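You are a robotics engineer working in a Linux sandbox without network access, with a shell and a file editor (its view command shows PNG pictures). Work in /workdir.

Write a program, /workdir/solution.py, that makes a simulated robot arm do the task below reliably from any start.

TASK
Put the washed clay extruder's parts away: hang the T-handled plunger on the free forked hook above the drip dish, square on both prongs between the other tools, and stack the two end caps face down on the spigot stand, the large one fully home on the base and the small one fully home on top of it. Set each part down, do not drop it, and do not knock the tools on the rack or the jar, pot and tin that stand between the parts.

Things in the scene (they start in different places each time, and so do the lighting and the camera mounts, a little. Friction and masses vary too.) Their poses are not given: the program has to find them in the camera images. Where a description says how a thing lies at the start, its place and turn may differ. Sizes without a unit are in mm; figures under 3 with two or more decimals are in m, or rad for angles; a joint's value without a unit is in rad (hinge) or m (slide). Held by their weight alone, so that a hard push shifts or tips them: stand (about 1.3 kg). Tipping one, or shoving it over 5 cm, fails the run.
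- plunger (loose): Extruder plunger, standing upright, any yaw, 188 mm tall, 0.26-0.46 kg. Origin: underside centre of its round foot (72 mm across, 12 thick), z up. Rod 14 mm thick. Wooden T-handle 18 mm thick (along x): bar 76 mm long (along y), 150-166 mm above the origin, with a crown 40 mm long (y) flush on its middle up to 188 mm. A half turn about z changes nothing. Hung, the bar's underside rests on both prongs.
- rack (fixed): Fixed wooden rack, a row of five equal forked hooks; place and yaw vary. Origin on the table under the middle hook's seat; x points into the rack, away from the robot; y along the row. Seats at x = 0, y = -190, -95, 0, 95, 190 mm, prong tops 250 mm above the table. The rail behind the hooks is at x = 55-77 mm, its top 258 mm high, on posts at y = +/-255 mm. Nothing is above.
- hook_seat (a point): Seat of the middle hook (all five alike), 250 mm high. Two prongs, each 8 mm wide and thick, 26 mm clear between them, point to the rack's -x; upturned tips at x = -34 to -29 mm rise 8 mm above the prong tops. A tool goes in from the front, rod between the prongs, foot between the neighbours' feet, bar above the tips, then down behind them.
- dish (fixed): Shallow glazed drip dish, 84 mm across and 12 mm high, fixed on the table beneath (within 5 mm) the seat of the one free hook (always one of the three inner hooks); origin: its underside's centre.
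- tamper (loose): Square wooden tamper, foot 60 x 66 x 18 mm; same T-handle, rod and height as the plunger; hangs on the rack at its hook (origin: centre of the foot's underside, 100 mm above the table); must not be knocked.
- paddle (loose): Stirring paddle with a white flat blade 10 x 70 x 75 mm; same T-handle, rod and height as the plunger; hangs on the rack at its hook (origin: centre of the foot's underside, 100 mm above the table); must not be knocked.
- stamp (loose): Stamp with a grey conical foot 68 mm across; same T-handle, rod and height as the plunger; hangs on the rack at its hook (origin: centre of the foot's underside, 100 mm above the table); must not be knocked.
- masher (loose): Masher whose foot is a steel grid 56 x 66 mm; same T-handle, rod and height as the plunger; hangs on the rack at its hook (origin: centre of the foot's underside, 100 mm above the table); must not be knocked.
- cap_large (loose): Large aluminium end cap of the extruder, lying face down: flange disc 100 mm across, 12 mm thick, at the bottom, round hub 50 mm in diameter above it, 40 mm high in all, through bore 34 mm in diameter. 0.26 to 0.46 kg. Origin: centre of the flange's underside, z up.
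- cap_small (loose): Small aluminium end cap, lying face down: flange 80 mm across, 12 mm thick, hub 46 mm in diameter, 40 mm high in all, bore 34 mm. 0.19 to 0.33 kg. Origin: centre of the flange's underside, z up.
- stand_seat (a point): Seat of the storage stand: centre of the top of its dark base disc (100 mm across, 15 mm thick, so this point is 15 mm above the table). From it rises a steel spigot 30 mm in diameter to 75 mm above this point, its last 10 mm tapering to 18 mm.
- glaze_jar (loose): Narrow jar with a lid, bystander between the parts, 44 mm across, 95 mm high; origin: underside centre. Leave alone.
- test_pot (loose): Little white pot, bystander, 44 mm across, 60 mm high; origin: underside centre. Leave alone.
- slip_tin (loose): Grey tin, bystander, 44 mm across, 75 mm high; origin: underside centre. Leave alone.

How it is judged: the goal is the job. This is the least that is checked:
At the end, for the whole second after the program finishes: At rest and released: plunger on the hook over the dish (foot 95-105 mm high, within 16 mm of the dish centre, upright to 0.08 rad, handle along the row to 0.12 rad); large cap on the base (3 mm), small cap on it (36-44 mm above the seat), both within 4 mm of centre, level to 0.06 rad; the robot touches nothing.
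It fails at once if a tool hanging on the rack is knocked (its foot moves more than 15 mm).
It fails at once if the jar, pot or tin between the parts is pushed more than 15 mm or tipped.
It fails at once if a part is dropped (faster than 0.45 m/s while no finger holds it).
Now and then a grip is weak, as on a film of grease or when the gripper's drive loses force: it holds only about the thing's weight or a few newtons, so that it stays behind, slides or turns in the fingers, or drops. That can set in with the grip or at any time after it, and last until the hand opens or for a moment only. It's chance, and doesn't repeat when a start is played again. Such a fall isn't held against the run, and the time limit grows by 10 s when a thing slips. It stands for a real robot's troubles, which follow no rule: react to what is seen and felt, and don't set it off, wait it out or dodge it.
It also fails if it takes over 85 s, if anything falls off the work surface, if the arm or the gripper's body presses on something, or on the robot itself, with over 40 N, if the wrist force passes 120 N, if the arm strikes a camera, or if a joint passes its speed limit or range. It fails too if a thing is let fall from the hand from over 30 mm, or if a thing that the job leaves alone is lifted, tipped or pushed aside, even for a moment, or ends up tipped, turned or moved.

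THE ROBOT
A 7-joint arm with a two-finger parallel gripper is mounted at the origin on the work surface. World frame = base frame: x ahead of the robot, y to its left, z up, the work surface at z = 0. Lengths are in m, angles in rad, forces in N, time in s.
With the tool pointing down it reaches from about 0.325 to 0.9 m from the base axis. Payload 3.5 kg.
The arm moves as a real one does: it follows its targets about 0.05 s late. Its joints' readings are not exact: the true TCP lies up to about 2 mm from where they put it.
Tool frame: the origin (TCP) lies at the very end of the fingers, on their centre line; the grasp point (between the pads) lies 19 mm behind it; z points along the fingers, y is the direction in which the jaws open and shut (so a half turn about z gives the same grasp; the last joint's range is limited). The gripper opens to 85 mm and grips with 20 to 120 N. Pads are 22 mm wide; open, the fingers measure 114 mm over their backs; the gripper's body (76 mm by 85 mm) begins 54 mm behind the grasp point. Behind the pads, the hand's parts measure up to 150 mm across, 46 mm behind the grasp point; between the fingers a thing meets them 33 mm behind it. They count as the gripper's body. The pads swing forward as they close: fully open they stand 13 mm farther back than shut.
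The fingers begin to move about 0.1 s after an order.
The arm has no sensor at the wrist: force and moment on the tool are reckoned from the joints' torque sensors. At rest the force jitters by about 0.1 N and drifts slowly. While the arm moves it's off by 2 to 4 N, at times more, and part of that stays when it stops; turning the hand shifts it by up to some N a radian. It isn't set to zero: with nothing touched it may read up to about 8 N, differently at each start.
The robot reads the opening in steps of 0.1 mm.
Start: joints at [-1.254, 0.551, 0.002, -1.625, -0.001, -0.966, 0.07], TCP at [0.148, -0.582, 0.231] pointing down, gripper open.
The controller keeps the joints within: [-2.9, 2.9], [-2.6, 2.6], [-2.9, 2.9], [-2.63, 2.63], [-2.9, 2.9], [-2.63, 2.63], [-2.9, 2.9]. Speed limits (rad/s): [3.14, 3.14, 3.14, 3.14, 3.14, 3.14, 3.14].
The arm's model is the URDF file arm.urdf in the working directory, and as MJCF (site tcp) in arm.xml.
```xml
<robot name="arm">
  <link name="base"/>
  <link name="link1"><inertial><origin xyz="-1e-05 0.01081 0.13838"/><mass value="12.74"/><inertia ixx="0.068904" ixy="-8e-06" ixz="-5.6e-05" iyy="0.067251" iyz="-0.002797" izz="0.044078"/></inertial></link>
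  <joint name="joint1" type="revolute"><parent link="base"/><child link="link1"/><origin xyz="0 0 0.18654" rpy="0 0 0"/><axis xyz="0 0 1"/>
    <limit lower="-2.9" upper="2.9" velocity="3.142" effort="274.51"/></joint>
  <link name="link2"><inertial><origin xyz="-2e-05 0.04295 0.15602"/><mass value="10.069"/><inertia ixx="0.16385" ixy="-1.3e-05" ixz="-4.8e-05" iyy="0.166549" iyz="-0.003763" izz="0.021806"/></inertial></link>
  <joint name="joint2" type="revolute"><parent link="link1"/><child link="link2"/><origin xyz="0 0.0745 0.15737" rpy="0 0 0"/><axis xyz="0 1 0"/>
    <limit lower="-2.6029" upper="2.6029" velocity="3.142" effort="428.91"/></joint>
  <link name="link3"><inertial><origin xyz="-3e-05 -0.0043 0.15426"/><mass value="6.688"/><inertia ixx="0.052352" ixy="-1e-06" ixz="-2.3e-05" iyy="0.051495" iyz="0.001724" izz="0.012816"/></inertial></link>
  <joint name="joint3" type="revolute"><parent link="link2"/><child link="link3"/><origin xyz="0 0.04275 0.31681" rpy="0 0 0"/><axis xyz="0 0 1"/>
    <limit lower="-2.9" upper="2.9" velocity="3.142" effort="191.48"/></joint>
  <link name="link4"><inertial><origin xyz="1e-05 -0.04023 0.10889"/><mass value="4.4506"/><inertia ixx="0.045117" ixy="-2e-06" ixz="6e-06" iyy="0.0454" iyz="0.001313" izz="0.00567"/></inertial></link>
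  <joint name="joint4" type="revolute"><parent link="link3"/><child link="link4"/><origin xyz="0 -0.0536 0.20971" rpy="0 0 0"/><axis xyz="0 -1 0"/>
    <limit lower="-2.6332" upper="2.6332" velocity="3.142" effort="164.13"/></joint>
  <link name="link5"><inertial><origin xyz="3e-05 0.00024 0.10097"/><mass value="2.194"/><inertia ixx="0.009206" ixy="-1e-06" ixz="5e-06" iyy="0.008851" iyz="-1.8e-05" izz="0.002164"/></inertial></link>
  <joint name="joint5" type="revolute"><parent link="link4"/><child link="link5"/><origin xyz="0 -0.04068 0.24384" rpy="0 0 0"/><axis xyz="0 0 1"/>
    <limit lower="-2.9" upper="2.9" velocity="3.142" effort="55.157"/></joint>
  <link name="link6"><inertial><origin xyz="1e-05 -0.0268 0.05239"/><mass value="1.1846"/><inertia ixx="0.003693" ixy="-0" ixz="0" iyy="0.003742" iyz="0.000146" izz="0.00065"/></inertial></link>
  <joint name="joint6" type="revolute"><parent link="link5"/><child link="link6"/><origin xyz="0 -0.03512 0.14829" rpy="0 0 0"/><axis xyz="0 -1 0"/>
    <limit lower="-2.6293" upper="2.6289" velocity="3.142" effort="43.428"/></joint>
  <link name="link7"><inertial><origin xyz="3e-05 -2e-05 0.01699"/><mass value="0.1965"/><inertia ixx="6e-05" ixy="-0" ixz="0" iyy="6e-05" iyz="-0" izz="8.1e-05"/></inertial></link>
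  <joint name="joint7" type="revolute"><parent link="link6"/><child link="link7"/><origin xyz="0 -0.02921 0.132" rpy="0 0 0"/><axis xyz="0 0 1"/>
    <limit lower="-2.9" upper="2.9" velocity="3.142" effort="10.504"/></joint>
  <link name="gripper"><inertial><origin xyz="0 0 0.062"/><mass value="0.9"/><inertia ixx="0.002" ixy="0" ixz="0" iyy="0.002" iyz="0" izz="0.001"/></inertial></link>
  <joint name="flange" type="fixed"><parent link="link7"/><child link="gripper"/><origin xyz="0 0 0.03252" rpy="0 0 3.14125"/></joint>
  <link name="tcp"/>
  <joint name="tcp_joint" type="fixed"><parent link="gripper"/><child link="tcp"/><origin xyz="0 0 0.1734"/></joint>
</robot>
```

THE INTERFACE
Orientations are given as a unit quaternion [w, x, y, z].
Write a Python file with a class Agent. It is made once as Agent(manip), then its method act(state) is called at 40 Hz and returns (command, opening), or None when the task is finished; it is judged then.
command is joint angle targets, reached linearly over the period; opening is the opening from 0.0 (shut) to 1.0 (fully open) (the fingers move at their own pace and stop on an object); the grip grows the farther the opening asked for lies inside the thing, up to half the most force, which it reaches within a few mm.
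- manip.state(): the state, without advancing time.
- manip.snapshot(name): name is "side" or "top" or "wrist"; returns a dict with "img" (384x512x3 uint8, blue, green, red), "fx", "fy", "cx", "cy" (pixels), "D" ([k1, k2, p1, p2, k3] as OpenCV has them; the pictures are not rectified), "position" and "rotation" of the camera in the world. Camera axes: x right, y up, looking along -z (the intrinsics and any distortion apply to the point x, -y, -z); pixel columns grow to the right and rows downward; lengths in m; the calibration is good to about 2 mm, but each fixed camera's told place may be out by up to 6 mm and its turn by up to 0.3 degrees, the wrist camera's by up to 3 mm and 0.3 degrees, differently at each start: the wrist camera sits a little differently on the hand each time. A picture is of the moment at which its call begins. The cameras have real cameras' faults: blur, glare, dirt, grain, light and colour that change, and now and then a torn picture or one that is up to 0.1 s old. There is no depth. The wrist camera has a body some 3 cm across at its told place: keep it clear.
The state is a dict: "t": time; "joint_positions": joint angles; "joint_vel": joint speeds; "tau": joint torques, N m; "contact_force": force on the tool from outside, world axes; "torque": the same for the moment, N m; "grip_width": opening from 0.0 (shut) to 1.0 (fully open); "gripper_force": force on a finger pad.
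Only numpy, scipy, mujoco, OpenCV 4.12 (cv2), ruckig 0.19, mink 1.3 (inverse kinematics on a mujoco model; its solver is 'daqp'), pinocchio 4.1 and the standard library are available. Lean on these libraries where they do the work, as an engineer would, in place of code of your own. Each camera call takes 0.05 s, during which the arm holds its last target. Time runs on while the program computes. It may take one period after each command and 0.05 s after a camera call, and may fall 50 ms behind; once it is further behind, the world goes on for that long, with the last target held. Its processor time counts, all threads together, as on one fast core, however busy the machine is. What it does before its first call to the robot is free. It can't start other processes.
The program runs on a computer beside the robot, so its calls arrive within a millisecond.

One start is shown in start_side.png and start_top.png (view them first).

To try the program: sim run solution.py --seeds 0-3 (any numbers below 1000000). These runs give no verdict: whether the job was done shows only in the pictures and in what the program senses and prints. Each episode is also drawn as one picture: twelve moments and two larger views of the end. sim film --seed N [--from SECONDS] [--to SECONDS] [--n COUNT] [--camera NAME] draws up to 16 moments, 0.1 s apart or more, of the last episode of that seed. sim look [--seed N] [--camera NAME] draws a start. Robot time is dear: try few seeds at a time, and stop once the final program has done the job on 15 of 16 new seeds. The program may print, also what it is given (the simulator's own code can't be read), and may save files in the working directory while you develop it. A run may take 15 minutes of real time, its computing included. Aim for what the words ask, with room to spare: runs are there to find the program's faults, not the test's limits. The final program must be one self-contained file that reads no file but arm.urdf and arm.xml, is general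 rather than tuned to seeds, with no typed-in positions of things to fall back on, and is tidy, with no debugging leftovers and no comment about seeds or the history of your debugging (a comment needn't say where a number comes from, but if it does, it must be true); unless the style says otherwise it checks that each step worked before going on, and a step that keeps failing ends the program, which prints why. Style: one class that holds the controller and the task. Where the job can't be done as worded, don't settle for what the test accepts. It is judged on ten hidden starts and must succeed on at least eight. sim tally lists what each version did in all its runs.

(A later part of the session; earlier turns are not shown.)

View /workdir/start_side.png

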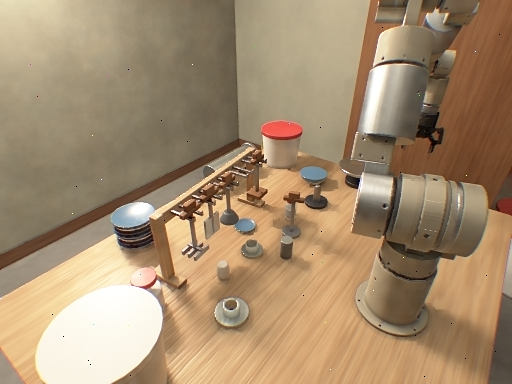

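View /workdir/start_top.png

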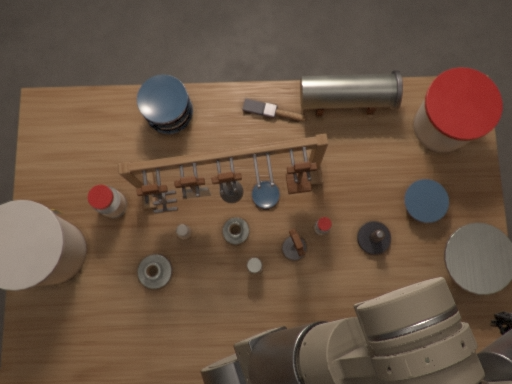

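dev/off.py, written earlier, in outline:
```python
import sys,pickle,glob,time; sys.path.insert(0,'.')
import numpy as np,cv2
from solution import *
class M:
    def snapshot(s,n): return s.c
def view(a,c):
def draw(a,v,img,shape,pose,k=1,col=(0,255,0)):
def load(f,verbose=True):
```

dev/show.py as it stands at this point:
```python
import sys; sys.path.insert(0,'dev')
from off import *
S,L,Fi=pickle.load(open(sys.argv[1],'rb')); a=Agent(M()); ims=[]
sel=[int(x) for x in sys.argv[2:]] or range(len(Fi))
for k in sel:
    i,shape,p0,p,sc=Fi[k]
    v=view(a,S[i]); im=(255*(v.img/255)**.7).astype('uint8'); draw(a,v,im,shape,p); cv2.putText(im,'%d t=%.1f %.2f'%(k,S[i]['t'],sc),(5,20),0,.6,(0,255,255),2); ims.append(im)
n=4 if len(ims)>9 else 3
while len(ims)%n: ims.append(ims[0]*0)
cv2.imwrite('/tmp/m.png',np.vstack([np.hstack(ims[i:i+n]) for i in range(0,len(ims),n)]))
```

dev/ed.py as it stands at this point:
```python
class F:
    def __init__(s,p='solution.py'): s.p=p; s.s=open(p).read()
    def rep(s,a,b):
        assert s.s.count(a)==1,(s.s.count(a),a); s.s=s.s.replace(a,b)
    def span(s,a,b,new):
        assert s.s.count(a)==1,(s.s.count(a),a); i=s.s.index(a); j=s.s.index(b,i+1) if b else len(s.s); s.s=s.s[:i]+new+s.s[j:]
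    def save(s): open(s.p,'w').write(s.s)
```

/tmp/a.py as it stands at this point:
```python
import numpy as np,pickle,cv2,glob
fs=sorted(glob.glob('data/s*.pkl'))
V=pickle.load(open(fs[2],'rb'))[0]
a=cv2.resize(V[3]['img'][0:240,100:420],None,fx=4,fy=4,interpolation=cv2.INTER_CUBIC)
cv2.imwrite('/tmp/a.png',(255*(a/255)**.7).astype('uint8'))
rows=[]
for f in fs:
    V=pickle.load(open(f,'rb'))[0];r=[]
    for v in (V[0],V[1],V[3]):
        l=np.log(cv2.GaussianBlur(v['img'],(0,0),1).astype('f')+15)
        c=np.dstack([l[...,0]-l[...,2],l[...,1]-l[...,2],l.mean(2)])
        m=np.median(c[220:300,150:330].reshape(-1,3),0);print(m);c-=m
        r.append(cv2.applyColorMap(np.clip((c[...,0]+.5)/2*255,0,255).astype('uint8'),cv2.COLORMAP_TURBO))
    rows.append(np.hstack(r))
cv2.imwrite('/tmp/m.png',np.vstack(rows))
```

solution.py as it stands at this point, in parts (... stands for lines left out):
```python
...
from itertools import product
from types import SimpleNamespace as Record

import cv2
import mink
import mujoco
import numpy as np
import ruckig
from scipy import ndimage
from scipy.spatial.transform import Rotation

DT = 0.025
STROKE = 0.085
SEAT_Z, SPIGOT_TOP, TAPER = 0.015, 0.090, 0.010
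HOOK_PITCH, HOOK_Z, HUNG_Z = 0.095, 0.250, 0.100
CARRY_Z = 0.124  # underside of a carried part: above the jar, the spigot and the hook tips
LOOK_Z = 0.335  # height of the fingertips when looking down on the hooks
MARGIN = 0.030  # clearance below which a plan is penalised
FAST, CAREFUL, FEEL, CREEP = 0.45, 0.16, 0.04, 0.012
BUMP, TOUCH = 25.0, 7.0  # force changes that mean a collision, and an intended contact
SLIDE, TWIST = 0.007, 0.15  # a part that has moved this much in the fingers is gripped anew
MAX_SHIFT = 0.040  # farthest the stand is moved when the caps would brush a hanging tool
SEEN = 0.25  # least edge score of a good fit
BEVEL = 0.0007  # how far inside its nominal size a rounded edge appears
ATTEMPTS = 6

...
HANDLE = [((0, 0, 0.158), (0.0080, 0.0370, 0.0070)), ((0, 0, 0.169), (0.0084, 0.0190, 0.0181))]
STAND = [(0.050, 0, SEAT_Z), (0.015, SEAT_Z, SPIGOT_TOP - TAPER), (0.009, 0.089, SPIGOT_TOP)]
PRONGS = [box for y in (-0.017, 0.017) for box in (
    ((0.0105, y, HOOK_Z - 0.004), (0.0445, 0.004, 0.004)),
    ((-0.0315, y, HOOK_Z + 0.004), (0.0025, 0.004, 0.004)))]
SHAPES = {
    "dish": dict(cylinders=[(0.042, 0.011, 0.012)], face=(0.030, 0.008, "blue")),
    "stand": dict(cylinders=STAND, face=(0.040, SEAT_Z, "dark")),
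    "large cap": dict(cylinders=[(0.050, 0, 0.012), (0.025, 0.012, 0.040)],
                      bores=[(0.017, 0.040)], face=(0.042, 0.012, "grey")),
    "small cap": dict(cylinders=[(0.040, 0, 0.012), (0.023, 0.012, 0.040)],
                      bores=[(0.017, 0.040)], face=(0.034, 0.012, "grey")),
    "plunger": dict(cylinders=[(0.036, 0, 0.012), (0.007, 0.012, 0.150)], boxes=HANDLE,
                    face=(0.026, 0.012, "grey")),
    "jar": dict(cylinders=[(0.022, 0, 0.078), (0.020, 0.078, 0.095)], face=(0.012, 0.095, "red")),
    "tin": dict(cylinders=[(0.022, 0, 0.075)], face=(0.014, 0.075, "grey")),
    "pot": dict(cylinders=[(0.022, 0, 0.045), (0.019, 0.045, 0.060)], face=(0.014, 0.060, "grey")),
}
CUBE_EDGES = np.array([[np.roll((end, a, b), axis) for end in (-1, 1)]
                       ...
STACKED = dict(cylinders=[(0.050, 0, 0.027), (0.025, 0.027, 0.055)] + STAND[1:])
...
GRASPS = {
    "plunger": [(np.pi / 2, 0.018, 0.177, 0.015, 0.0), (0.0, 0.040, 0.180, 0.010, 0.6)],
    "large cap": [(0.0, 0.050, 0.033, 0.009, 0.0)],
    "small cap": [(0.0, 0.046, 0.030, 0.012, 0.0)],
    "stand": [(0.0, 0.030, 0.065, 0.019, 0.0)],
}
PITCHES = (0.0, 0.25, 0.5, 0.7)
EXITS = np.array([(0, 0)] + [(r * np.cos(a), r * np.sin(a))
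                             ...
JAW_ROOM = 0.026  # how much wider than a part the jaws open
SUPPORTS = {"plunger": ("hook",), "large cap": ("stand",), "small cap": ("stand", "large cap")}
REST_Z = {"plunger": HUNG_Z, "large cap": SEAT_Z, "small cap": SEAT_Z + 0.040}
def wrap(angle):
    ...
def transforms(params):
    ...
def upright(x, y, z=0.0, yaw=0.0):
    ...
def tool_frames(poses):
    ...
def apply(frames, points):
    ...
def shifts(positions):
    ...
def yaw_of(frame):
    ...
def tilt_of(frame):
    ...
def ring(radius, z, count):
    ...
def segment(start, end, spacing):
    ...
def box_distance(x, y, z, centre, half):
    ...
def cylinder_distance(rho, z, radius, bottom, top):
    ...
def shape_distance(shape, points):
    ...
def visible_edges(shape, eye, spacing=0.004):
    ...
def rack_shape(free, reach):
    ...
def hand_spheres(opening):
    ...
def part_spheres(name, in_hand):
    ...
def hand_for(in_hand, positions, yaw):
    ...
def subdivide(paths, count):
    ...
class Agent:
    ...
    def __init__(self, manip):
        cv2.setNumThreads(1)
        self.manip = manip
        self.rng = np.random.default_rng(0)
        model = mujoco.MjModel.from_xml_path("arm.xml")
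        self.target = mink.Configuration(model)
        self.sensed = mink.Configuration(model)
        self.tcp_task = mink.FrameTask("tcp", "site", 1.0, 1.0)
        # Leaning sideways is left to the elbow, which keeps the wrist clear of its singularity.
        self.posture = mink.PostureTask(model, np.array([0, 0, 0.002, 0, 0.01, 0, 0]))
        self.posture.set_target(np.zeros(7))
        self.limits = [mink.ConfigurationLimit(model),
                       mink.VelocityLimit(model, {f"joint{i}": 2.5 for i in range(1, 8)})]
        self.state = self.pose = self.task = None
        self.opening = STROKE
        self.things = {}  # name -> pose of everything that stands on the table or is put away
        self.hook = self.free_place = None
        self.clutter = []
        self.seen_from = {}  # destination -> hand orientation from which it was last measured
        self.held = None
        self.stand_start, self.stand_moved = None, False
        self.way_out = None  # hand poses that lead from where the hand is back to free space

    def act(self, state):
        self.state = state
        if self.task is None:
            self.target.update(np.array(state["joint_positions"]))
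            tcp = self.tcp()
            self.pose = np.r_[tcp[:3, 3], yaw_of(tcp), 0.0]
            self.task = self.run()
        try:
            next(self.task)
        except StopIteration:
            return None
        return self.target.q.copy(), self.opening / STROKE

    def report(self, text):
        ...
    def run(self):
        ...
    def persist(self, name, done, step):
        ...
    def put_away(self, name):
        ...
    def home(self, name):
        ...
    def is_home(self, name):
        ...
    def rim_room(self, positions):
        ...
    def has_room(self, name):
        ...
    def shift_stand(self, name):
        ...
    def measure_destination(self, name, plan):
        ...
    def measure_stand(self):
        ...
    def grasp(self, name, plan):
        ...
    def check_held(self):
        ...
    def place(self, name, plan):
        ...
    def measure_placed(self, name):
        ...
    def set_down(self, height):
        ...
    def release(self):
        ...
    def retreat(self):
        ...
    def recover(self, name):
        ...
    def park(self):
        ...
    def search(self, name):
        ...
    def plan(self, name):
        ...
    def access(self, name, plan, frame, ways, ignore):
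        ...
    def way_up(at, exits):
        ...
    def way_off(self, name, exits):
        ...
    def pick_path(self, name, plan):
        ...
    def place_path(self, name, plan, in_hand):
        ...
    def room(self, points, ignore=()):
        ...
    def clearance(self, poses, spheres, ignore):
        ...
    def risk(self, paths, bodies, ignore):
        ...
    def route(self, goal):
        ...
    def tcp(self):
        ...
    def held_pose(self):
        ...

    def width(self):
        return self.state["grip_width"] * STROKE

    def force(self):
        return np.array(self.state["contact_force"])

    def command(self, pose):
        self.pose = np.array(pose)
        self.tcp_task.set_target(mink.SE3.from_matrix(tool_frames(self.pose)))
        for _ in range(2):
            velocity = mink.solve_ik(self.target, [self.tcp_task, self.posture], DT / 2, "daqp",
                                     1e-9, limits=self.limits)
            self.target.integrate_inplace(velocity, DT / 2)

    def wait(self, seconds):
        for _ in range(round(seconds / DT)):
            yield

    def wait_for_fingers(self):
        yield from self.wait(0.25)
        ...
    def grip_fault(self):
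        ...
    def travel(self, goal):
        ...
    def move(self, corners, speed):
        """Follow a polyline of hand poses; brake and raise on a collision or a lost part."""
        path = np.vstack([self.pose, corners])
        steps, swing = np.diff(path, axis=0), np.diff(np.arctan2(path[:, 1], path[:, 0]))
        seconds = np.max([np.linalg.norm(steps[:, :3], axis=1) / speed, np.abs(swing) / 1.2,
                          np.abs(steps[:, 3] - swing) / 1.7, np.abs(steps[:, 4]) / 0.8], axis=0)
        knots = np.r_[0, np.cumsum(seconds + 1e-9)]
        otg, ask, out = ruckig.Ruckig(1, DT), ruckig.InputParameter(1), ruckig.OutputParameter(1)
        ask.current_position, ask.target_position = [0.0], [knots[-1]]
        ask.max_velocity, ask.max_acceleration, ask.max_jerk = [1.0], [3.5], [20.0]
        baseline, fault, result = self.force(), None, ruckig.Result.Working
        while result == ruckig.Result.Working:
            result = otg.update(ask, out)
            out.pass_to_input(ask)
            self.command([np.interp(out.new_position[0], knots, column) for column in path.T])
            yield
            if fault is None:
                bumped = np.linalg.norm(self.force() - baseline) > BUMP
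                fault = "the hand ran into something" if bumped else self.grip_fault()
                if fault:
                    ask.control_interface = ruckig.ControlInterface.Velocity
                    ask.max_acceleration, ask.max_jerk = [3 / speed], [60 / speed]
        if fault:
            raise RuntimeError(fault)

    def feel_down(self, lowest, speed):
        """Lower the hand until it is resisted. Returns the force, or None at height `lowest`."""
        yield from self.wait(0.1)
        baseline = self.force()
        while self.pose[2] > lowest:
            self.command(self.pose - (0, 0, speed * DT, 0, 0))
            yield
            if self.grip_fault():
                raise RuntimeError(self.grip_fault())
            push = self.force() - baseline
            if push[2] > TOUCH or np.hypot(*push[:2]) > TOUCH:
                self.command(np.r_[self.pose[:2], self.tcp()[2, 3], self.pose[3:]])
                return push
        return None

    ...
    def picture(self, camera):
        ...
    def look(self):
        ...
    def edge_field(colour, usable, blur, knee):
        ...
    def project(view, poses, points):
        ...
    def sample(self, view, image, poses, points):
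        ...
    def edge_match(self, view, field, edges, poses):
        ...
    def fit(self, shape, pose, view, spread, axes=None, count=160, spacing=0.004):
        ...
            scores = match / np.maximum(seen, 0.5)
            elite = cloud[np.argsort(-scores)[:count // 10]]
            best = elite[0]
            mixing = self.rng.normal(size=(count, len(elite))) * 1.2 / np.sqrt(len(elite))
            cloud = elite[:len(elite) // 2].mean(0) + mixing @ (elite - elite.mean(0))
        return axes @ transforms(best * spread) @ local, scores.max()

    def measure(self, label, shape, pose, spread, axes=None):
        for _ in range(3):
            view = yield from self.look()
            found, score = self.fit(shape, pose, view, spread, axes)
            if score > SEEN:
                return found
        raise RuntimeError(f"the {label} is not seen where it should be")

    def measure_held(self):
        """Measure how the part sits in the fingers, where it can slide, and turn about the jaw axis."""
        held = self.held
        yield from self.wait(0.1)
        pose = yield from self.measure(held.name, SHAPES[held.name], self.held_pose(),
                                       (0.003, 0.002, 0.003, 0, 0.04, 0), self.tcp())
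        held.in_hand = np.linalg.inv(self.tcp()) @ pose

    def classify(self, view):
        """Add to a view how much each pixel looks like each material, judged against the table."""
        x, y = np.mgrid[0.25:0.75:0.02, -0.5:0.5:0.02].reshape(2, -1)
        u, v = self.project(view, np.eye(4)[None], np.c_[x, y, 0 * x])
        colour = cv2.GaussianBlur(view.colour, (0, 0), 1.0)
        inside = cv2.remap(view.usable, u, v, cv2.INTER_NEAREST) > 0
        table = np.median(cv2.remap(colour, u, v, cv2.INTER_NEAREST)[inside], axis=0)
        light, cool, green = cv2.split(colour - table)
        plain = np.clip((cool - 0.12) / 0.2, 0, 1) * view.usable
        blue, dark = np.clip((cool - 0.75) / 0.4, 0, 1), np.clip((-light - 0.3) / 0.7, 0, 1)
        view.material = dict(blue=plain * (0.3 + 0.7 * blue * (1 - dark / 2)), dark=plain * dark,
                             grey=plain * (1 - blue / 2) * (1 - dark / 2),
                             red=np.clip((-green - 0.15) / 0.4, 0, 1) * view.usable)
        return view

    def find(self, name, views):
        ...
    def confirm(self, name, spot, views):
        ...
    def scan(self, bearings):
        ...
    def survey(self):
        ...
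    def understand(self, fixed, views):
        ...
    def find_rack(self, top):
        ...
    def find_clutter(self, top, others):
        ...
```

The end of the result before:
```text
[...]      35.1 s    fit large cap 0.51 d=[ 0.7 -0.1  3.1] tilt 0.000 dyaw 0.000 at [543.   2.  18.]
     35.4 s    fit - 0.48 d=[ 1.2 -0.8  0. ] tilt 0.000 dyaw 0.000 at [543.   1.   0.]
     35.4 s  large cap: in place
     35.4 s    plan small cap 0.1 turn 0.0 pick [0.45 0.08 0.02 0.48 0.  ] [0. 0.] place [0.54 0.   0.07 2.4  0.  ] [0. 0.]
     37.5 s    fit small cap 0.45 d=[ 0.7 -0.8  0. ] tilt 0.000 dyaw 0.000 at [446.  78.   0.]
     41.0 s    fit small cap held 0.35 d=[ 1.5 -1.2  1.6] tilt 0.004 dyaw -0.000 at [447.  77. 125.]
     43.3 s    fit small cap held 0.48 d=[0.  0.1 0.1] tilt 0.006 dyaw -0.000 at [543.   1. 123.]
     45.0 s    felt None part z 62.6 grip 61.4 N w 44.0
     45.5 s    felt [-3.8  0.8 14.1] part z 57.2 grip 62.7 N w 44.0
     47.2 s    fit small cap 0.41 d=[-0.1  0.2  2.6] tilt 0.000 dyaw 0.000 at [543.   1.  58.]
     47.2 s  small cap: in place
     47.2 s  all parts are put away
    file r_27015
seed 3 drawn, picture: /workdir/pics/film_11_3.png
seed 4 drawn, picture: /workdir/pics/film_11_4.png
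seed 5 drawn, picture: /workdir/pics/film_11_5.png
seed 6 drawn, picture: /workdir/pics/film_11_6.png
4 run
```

```bash
cd /workdir; cat > dev/js.py <<'E'
import sys; sys.path.insert(0,'dev')
from off import *
for f in sys.argv[1:]:
    S,L,Fi=pickle.load(open(f,'rb')); a=Agent(M()); a.target.update(np.array(S[0]['q'])); Q=[];E=[]
    for l in L:
        a.command(l[1]); Q.append(a.target.q.copy()); E.append(np.linalg.norm(a.target.get_transform_frame_to_world('tcp','site').translation()-l[1][:3]))
    V=np.abs(np.diff(Q,axis=0))/DT; print(f,V.max(0),[round(L[i][0],1) for i in V.argmax(0)],'err',max(E),'qmax',np.abs(Q).max(0))
    print('   ',sorted({round(L[i][0],0) for i in np.flatnonzero(V.max(1)>2.2)}))
E
python3 dev/js.py data/r_24298.pkl data/r_27015.pkl data/r_25749.pkl;  python3 dev/show.py data/r_24298.pkl 0 1 2 3 4 8
```

View /tmp/m.png

```text
data/r_24298.pkl [2.5   2.5   2.5   1.271 2.277 1.574 2.5  ] [7.2, 7.3, 7.5, 28.6, 13.8, 7.2, 7.1] err 0.055597564338303054 qmax [1.312 0.939 1.885 2.386 0.725 1.538 2.62 ]
    [6.0, 7.0, 8.0, 9.0, 14.0]
data/r_27015.pkl [1.764 0.946 2.5   1.033 0.466 1.087 2.187] [6.3, 6.4, 6.4, 41.4, 6.5, 19.9, 6.5] err 0.00010328431355871535 qmax [1.251 0.758 0.473 2.154 0.081 1.28  2.328]
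    [6.0]
data/r_25749.pkl [1.61  1.244 2.5   1.273 1.206 0.985 2.062] [6.7, 6.9, 6.8, 6.9, 6.9, 19.8, 6.6] err 0.00010716181766368693 qmax [1.251 0.798 0.473 2.385 0.166 1.252 1.6  ]
    [7.0]
```

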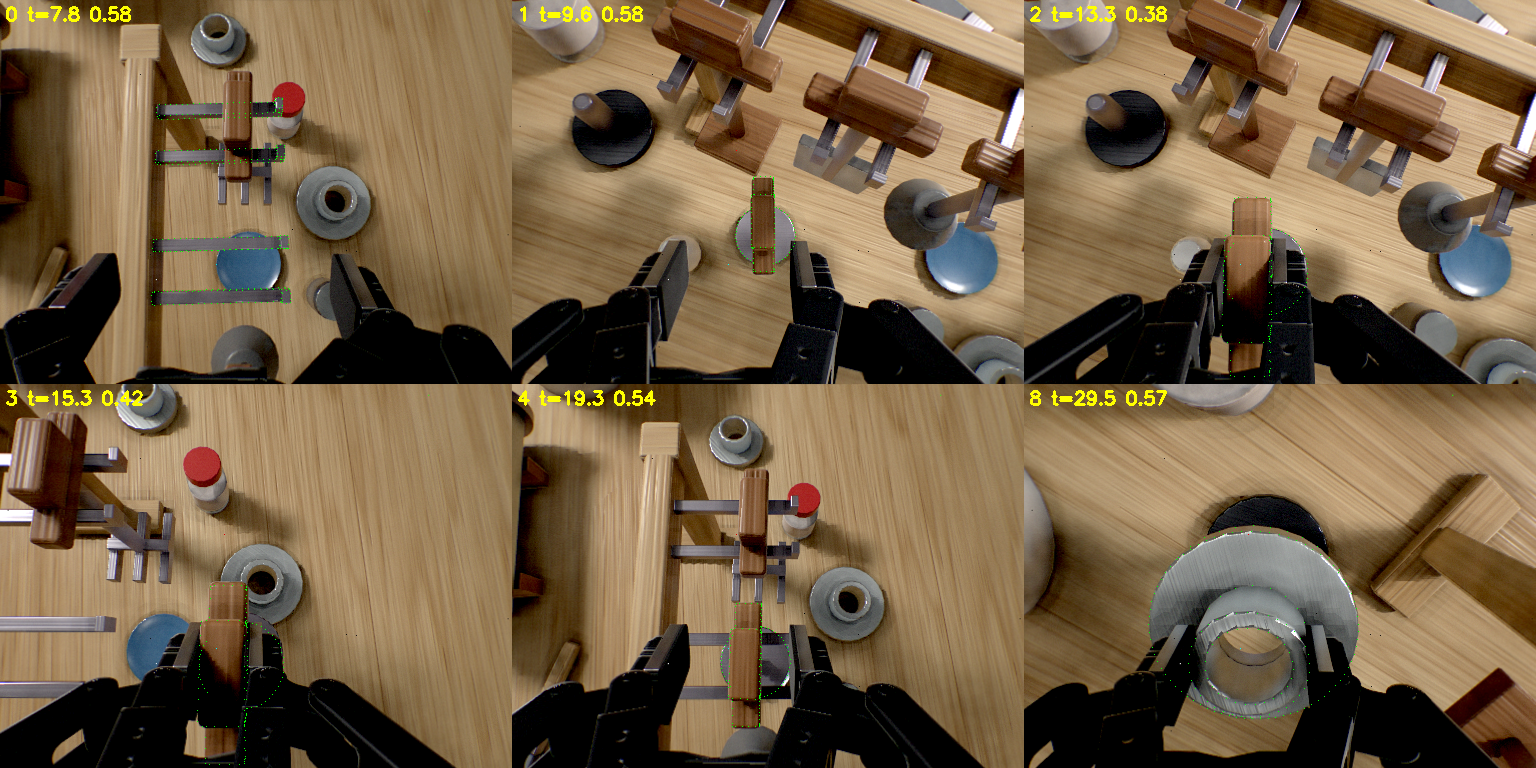

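```bash
cd /workdir; cat > /tmp/ik.py <<'E'
import sys; sys.path.insert(0,'dev')
from off import *
def rp(rng):
    while 1:
        k=rng.integers(4); az=rng.uniform(-.85,.85); pit=rng.choice([0,0,.25,.5,.7])
        if k==0: p=np.array([.45*np.cos(az),.45*np.sin(az),.42,az/2,.25])
        elif k==1: az/=3; r=rng.uniform(.53,.72); p=np.array([r*np.cos(az),r*np.sin(az),.335,rng.choice([-1.57,0,1.57]),min(pit,.5)])
        else: r=rng.uniform(.38,.68); p=np.array([r*np.cos(az),r*np.sin(az),rng.choice([.02,.15,.28]),az+rng.uniform(-2.4,2.4),pit])
        w=apply(tool_frames(p),np.array([(0,0,-.338)]))[0]
        if np.hypot(*w[:2])>.3: return p
for w3,w5 in ((.002,.01),(.01,.01),(.01,.005),(.007,.01)):
    rng=np.random.default_rng(1); a=Agent(M()); a.posture.set_cost(np.array([0,0,w3,0,w5,0,0])); q0=np.array([-1.254, 0.551, 0.002, -1.625, -0.001, -0.966, 0.07])
    a.state=dict(joint_positions=q0,contact_force=[0,0,0]); a.target.update(q0); a.pose=np.array([.148,-.58,.231,-1.32,0]); R=[]
    for i in range(120):
        g=rp(rng); s=np.linspace(0,1,40)[:,None]; path=a.pose+(g-a.pose)*s; path[:,3:]=a.pose[3:]+(g-a.pose)[3:]*s*s*(3-2*s)
        w=apply(tool_frames(path),np.array([(0,0,-.338)]))[:,0]
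        if np.hypot(w[:,0],w[:,1]).min()<.29: continue
        Q=[a.target.q.copy()];E=[]
        for _ in a.move(path,FAST): Q.append(a.target.q.copy());E.append(np.linalg.norm(a.target.get_transform_frame_to_world('tcp','site').translation()-a.pose[:3]))
        R.append(np.r_[np.abs(np.diff(Q,axis=0)).max(0)/DT,max(E),np.abs(Q).max(0)])
    R=np.array(R); print(w3,w5,len(R),R.max(0),(R[:,:7].max(1)>2.45).sum(),(R[:,7]>.001).sum())
E
python3 /tmp/ik.py
```

```text
0.002 0.01 114 [2.5   2.451 2.5   2.5   2.5   2.5   2.5   0.171 2.9   2.526 2.9   2.633 2.824 2.629 2.9  ] 61 38
0.01 0.01 114 [2.5   2.5   2.5   2.5   2.5   2.5   2.5   0.188 1.539 1.312 2.033 2.633 1.494 1.466 2.686] 44 21
0.01 0.005 114 [2.5   2.353 2.5   2.5   2.5   2.5   2.5   0.252 2.286 1.627 2.9   2.633 2.9   2.629 2.9  ] 60 32
0.007 0.01 114 [2.5   2.5   2.5   2.5   2.5   2.5   2.5   0.187 1.457 2.301 2.9   2.633 2.857 2.629 2.9  ] 42 28
```

```bash
cd /workdir; python3 - <<'E'
import sys; sys.path.insert(0,'dev')
from ed import F
f=F()
f.span("        self.target = mink.Configuration(model)","        self.state = self.pose",'''        self.solver, self.sensed = mink.Configuration(model), mink.Configuration(model)
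        self.tcp_task = mink.FrameTask("tcp", "site", 1.0, 1.0)
        self.posture = mink.PostureTask(model, 0.003)
        self.limits = [mink.ConfigurationLimit(model, min_distance_from_limits=0.05)]
''')
f.rep("self.state = self.pose = self.task = None","self.state = self.task = None\n        self.joints = self.pose = None  # the targets sent to the arm, and the hand pose they give")
f.rep('''            self.target.update(np.array(state["joint_positions"]))
            tcp = self.tcp()
''','''            self.joints, tcp = np.array(state["joint_positions"]), self.tcp()
''')
f.rep("return self.target.q.copy(), self","return self.joints, self")
f.span("    def command(self","    def wait(self",'''    def solve(self, pose, joints, relax=0.0):
        """The joint angles nearest `joints` for a hand pose. With `relax`, the arm's spare freedom
        is used to untwist upper arm and forearm by that share."""
        self.solver.update(joints)
        self.tcp_task.set_target(mink.SE3.from_matrix(tool_frames(pose)))
        self.posture.set_target(joints * (1, 1, 1 - relax, 1, 1 - relax, 1, 1))
        for _ in range(3):
            velocity = mink.solve_ik(self.solver, [self.tcp_task, self.posture], DT, "daqp",
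                                     limits=self.limits)
            self.solver.integrate_inplace(velocity, DT)
        if np.linalg.norm(self.tcp_task.compute_error(self.solver)) > 0.005:
            raise RuntimeError("the way there is out of the arm's reach")
        return self.solver.q.copy()

''')
f.span("        path = np.vstack([self.pose, corners])","        otg, ask",'''        path, joints, knots = [self.pose], [self.joints], [0.0]
        for corner in corners:
            leg = corner - path[-1]
            length = np.linalg.norm(leg * (1, 1, 1, 0.25, 0.4))
            count = int(length / 0.015) + 1
            for pose in np.linspace(path[-1], corner, count + 1)[1:]:
                path.append(pose)
                joints.append(self.solve(pose, joints[-1], 8 * length / count))
                knots.append(knots[-1] + max(np.linalg.norm(leg[:3]) / count / speed,
                                             np.max(np.abs(joints[-1] - joints[-2]) / JOINT_SPEED), 1e-6))
        targets = interpolate.make_interp_spline(knots, np.hstack([path, joints]), k=1)
''')
f.rep("            self.command([np.interp(out.new_position[0], knots, column) for column in path.T])","            self.pose, self.joints = np.split(targets(min(out.new_position[0], knots[-1])), [5])")
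f.rep("            self.command(self.pose - (0, 0, speed * DT, 0, 0))","            self.step_to(self.pose[2] - speed * DT)")
f.rep("self.command(np.r_[self.pose[:2], self.tcp()[2, 3], self.pose[3:]])","self.step_to(self.tcp()[2, 3])")
f.rep("    def feel_down(",'''    def step_to(self, height):
        self.pose = np.r_[self.pose[:2], height, self.pose[3:]]
        self.joints = self.solve(self.pose, self.joints)

    def feel_down(''')
f.rep("from scipy import ndimage","from scipy import interpolate, ndimage")
f.rep("BUMP, TOUCH","JOINT_SPEED = np.array([1.3, 1.3, 1.3, 1.5, 1.5, 1.5, 1.9])\nBUMP, TOUCH")
f.span("    def measure(self, label","    def classify",'''    def measure(self, label, shape, pose, spread, axes=None, turn=0.0):
        """A thing's pose from a new wrist picture. A `turn` about the y axis of `axes` is tried as
        well, and believed only if it explains the picture clearly better."""
        for _ in range(3):
            view = yield from self.look()
            found, score = self.fit(shape, pose, view, spread, axes)
            if turn:
                turned, better = self.fit(shape, pose, view, np.r_[spread[:4], turn, 0], axes, count=400)
                if better > score + 0.06:
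                    found, score = turned, better
            if score > SEEN:
                return found
        raise RuntimeError(f"the {label} is not seen where it should be")

    def measure_held(self):
        """Measure how the part sits in the fingers, where it can slide, and turn about the jaw axis."""
        held = self.held
        yield from self.wait(0.1)
        pose = yield from self.measure(held.name, SHAPES[held.name], self.held_pose(),
                                       (0.003, 0.002, 0.004, 0, 0, 0), self.tcp(), turn=0.12)
        held.in_hand = np.linalg.inv(self.tcp()) @ pose

''')
f.save()
s=open('/tmp/ik.py').read()
s=s.replace("for w3,w5 in ((.002,.01),(.01,.01),(.01,.005),(.007,.01)):","for w3,w5 in ((0,0),):").replace("a.posture.set_cost(np.array([0,0,w3,0,w5,0,0]));","").replace("a.target.update(q0)","a.joints=q0").replace("range(120)","range(300)")
i=s.index("        Q=[a.t");j=s.index("        R.append")
s=s[:i]+'''        Q=[a.joints];E=[]
        try:
          for _ in a.move(path,FAST): Q.append(a.joints);a.state['joint_positions']=a.joints;E.append(np.linalg.norm(a.tcp()[:3,3]-a.pose[:3]))
        except RuntimeError: print('unreach',a.pose,g,a.solver.q); continue
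        if len(Q)>140 or np.abs(Q)[:,2].max()>1.2: print(len(Q)*DT,path[0],g,np.abs(Q).max(0))
'''+s[j:]
open('/tmp/ik.py','w').write(s)
E
python3 /tmp/ik.py
```

```text
1.4500000000000002 [0.357 0.186 0.02  2.702 0.5  ] [0.623 0.097 0.335 1.57  0.25 ] [0.609 1.137 1.414 1.984 2.144 1.703 0.684]
2.075 [0.623 0.097 0.335 1.57  0.25 ] [ 0.409 -0.415  0.02  -0.454  0.7  ] [0.744 1.082 1.414 2.405 1.934 1.703 0.684]
unreach [0.357 0.274 0.42  0.327 0.25 ] [ 0.477 -0.135  0.02  -1.048  0.7  ] [ 0.306  0.375 -0.088 -2.583 -2.037 -0.426  2.85 ]
3.975 [ 0.452 -0.403  0.15  -2.447  0.5  ] [0.375 0.226 0.15  2.808 0.25 ] [0.954 1.013 1.122 2.583 2.205 1.233 2.18 ]
1.125 [0.375 0.226 0.15  2.808 0.25 ] [0.432 0.162 0.28  1.152 0.5  ] [0.954 1.039 1.267 2.19  2.112 1.468 0.75 ]
unreach [0.432 0.162 0.28  1.152 0.5  ] [ 0.663 -0.175  0.335 -1.57   0.5  ] [-0.114  1.829 -2.85  -1.902 -1.278  2.406  2.85 ]
1.25 [0.432 0.162 0.28  1.152 0.5  ] [0.392 0.22  0.42  0.256 0.25 ] [1.281 0.959 1.844 2.178 2.03  1.46  2.178]
1.725 [0.392 0.22  0.42  0.256 0.25 ] [0.449 0.253 0.15  2.549 0.   ] [1.281 1.132 1.844 1.938 2.081 1.46  2.178]
unreach [0.449 0.253 0.15  2.549 0.   ] [ 0.56  -0.371  0.02  -2.279  0.   ] [ 0.303  1.8   -1.509 -1.779 -1.476  1.656  2.821]
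1.075 [0.449 0.253 0.15  2.549 0.   ] [0.449 0.467 0.02  2.748 0.7  ] [1.09  1.534 1.249 1.906 1.914 1.821 0.088]
1.5750000000000002 [0.449 0.467 0.02  2.748 0.7  ] [0.66  0.165 0.335 1.57  0.   ] [0.842 1.534 1.596 1.52  1.905 1.881 0.904]
unreach [0.66  0.165 0.335 1.57  0.   ] [ 0.584  0.12   0.335 -1.57   0.5  ] [ 0.227  1.773 -2.85  -1.827 -1.326  2.495  2.85 ]
unreach [0.66  0.165 0.335 1.57  0.   ] [ 0.441  0.437  0.02  -0.35   0.   ] [ 1.065  1.994 -2.018 -1.722 -1.196  2.055  2.85 ]
1.2000000000000002 [0.66  0.165 0.335 1.57  0.   ] [0.55  0.149 0.335 0.    0.25 ] [0.881 1.21  1.702 1.787 1.907 1.713 2.194]
0.875 [0.55  0.149 0.335 0.    0.25 ] [0.419 0.164 0.42  0.186 0.25 ] [1.137 1.167 1.831 1.884 2.029 1.459 2.195]
1.5 [0.419 0.164 0.42  0.186 0.25 ] [ 0.354 -0.278  0.42  -0.332  0.25 ] [1.137 0.943 1.831 1.976 2.139 1.459 2.107]
1.975 [ 0.354 -0.278  0.42  -0.332  0.25 ] [0.381 0.117 0.02  2.562 0.7  ] [0.415 1.313 1.659 2.251 2.245 1.461 1.676]
3.575 [ 0.594  0.173  0.335 -1.57   0.5  ] [0.403 0.111 0.02  2.552 0.7  ] [1.073 1.234 0.774 2.495 2.268 1.405 2.084]
0 0 285 [1.3   1.3   1.3   1.5   1.5   1.5   1.9   0.001 1.698 1.534 1.844 2.583 2.268 1.881 2.632] 0 1
```

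```bash
cd /workdir; cat > /tmp/ik2.py <<'E'
import sys; sys.path.insert(0,'dev')
from off import *
exec(open('/tmp/ik.py').read().split('for w3')[0].replace("az+rng.uniform(-2.4,2.4)","az+rng.uniform(-2.4,2.4)*(1 if pit==0 else .7)").replace(">.3:",">.32:"))
def mk(mode):
    def solve(self,pose,joints,relax=0.):
        self.solver.update(joints); self.tcp_task.set_target(mink.SE3.from_matrix(tool_frames(pose)))
        r=min(1,relax*mode[0]); 
        zw=pose[2]+.338*np.cos(pose[4]); lam=np.clip((zw-mode[2])/(mode[3]-mode[2]),0,1)
        w3,w5=(lam,1-lam) if mode[1]=='z' else (np.sin(joints[5])**2+.02,np.sin(joints[1])**2+.02)
        n=np.hypot(w3,w5)
        self.posture.set_cost(.003*(np.array([0,0,w3,0,w5,0,0])/n+mode[4]))
        self.posture.set_target(joints*(1,1,1-r,1,1-r,1,1))
        for _ in range(3): self.solver.integrate_inplace(mink.solve_ik(self.solver,[self.tcp_task,self.posture],DT,'daqp',limits=self.limits),DT)
        if np.linalg.norm(self.tcp_task.compute_error(self.solver))>.005: raise RuntimeError
        return self.solver.q.copy()
    return solve
for mode in [(2,'z',.5,.7,.05),(2,'z',.55,.75,.1),(1,'z',.5,.7,.1),(2,'q',0,1,.05),(2,'z',.6,.7,.03),(4,'z',.45,.65,.03)]:
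    Agent.solve=mk(mode)
    rng=np.random.default_rng(1); a=Agent(M()); q0=np.array([-1.254, 0.551, 0.002, -1.625, -0.001, -0.966, 0.07])
    a.state=dict(joint_positions=q0,contact_force=[0,0,0]); a.joints=q0; a.pose=np.array([.148,-.58,.231,-1.32,0]); R=[];bad=0
    for i in range(250):
        g=rp(rng); s=np.linspace(0,1,20)[:,None]; path=a.pose+(g-a.pose)*s; path[:,3:]=a.pose[3:]+(g-a.pose)[3:]*s*s*(3-2*s)
        w=apply(tool_frames(path),np.array([(0,0,-.338)]))[:,0]
        if np.hypot(w[:,0],w[:,1]).min()<.3: continue
        Q=[a.joints]
        try:
          for _ in a.move(path,FAST): Q.append(a.joints)
        except RuntimeError: bad+=1; continue
        R.append(np.r_[len(Q)*DT,np.abs(np.diff(Q,2,axis=0))[:,:4].max()/DT**2,np.abs(Q).max(0)])
    R=np.array(R); print(mode,len(R),bad,R.max(0),R.mean(0)[:2])
E
python3 /tmp/ik2.py
```

```text
(2, 'z', 0.5, 0.7, 0.05) 233 6 [ 3.4   55.198  1.61   1.32   1.6    2.583  0.902  1.56   2.425] [1.725 8.573]
(2, 'z', 0.55, 0.75, 0.1) 228 11 [ 3.675 56.88   1.624  1.32   2.222  2.583  0.61   1.517  2.423] [1.707 8.936]
(1, 'z', 0.5, 0.7, 0.1) 233 5 [ 3.275 37.263  1.613  1.321  1.593  2.583  0.921  1.56   2.409] [1.704 7.423]
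(2, 'q', 0, 1, 0.05) 237 1 [ 3.325 27.353  1.613  1.32   1.118  2.583  1.5    1.566  2.85 ] [1.71  7.006]
(2, 'z', 0.6, 0.7, 0.03) 221 19 [ 3.65  71.935  1.627  1.32   2.24   2.583  0.591  1.512  2.428] [ 1.708 10.205]
(4, 'z', 0.45, 0.65, 0.03) 237 1 [ 3.3   61.752  1.866  1.32   1.765  2.583  0.981  1.577  2.43 ] [1.737 8.75 ]
```

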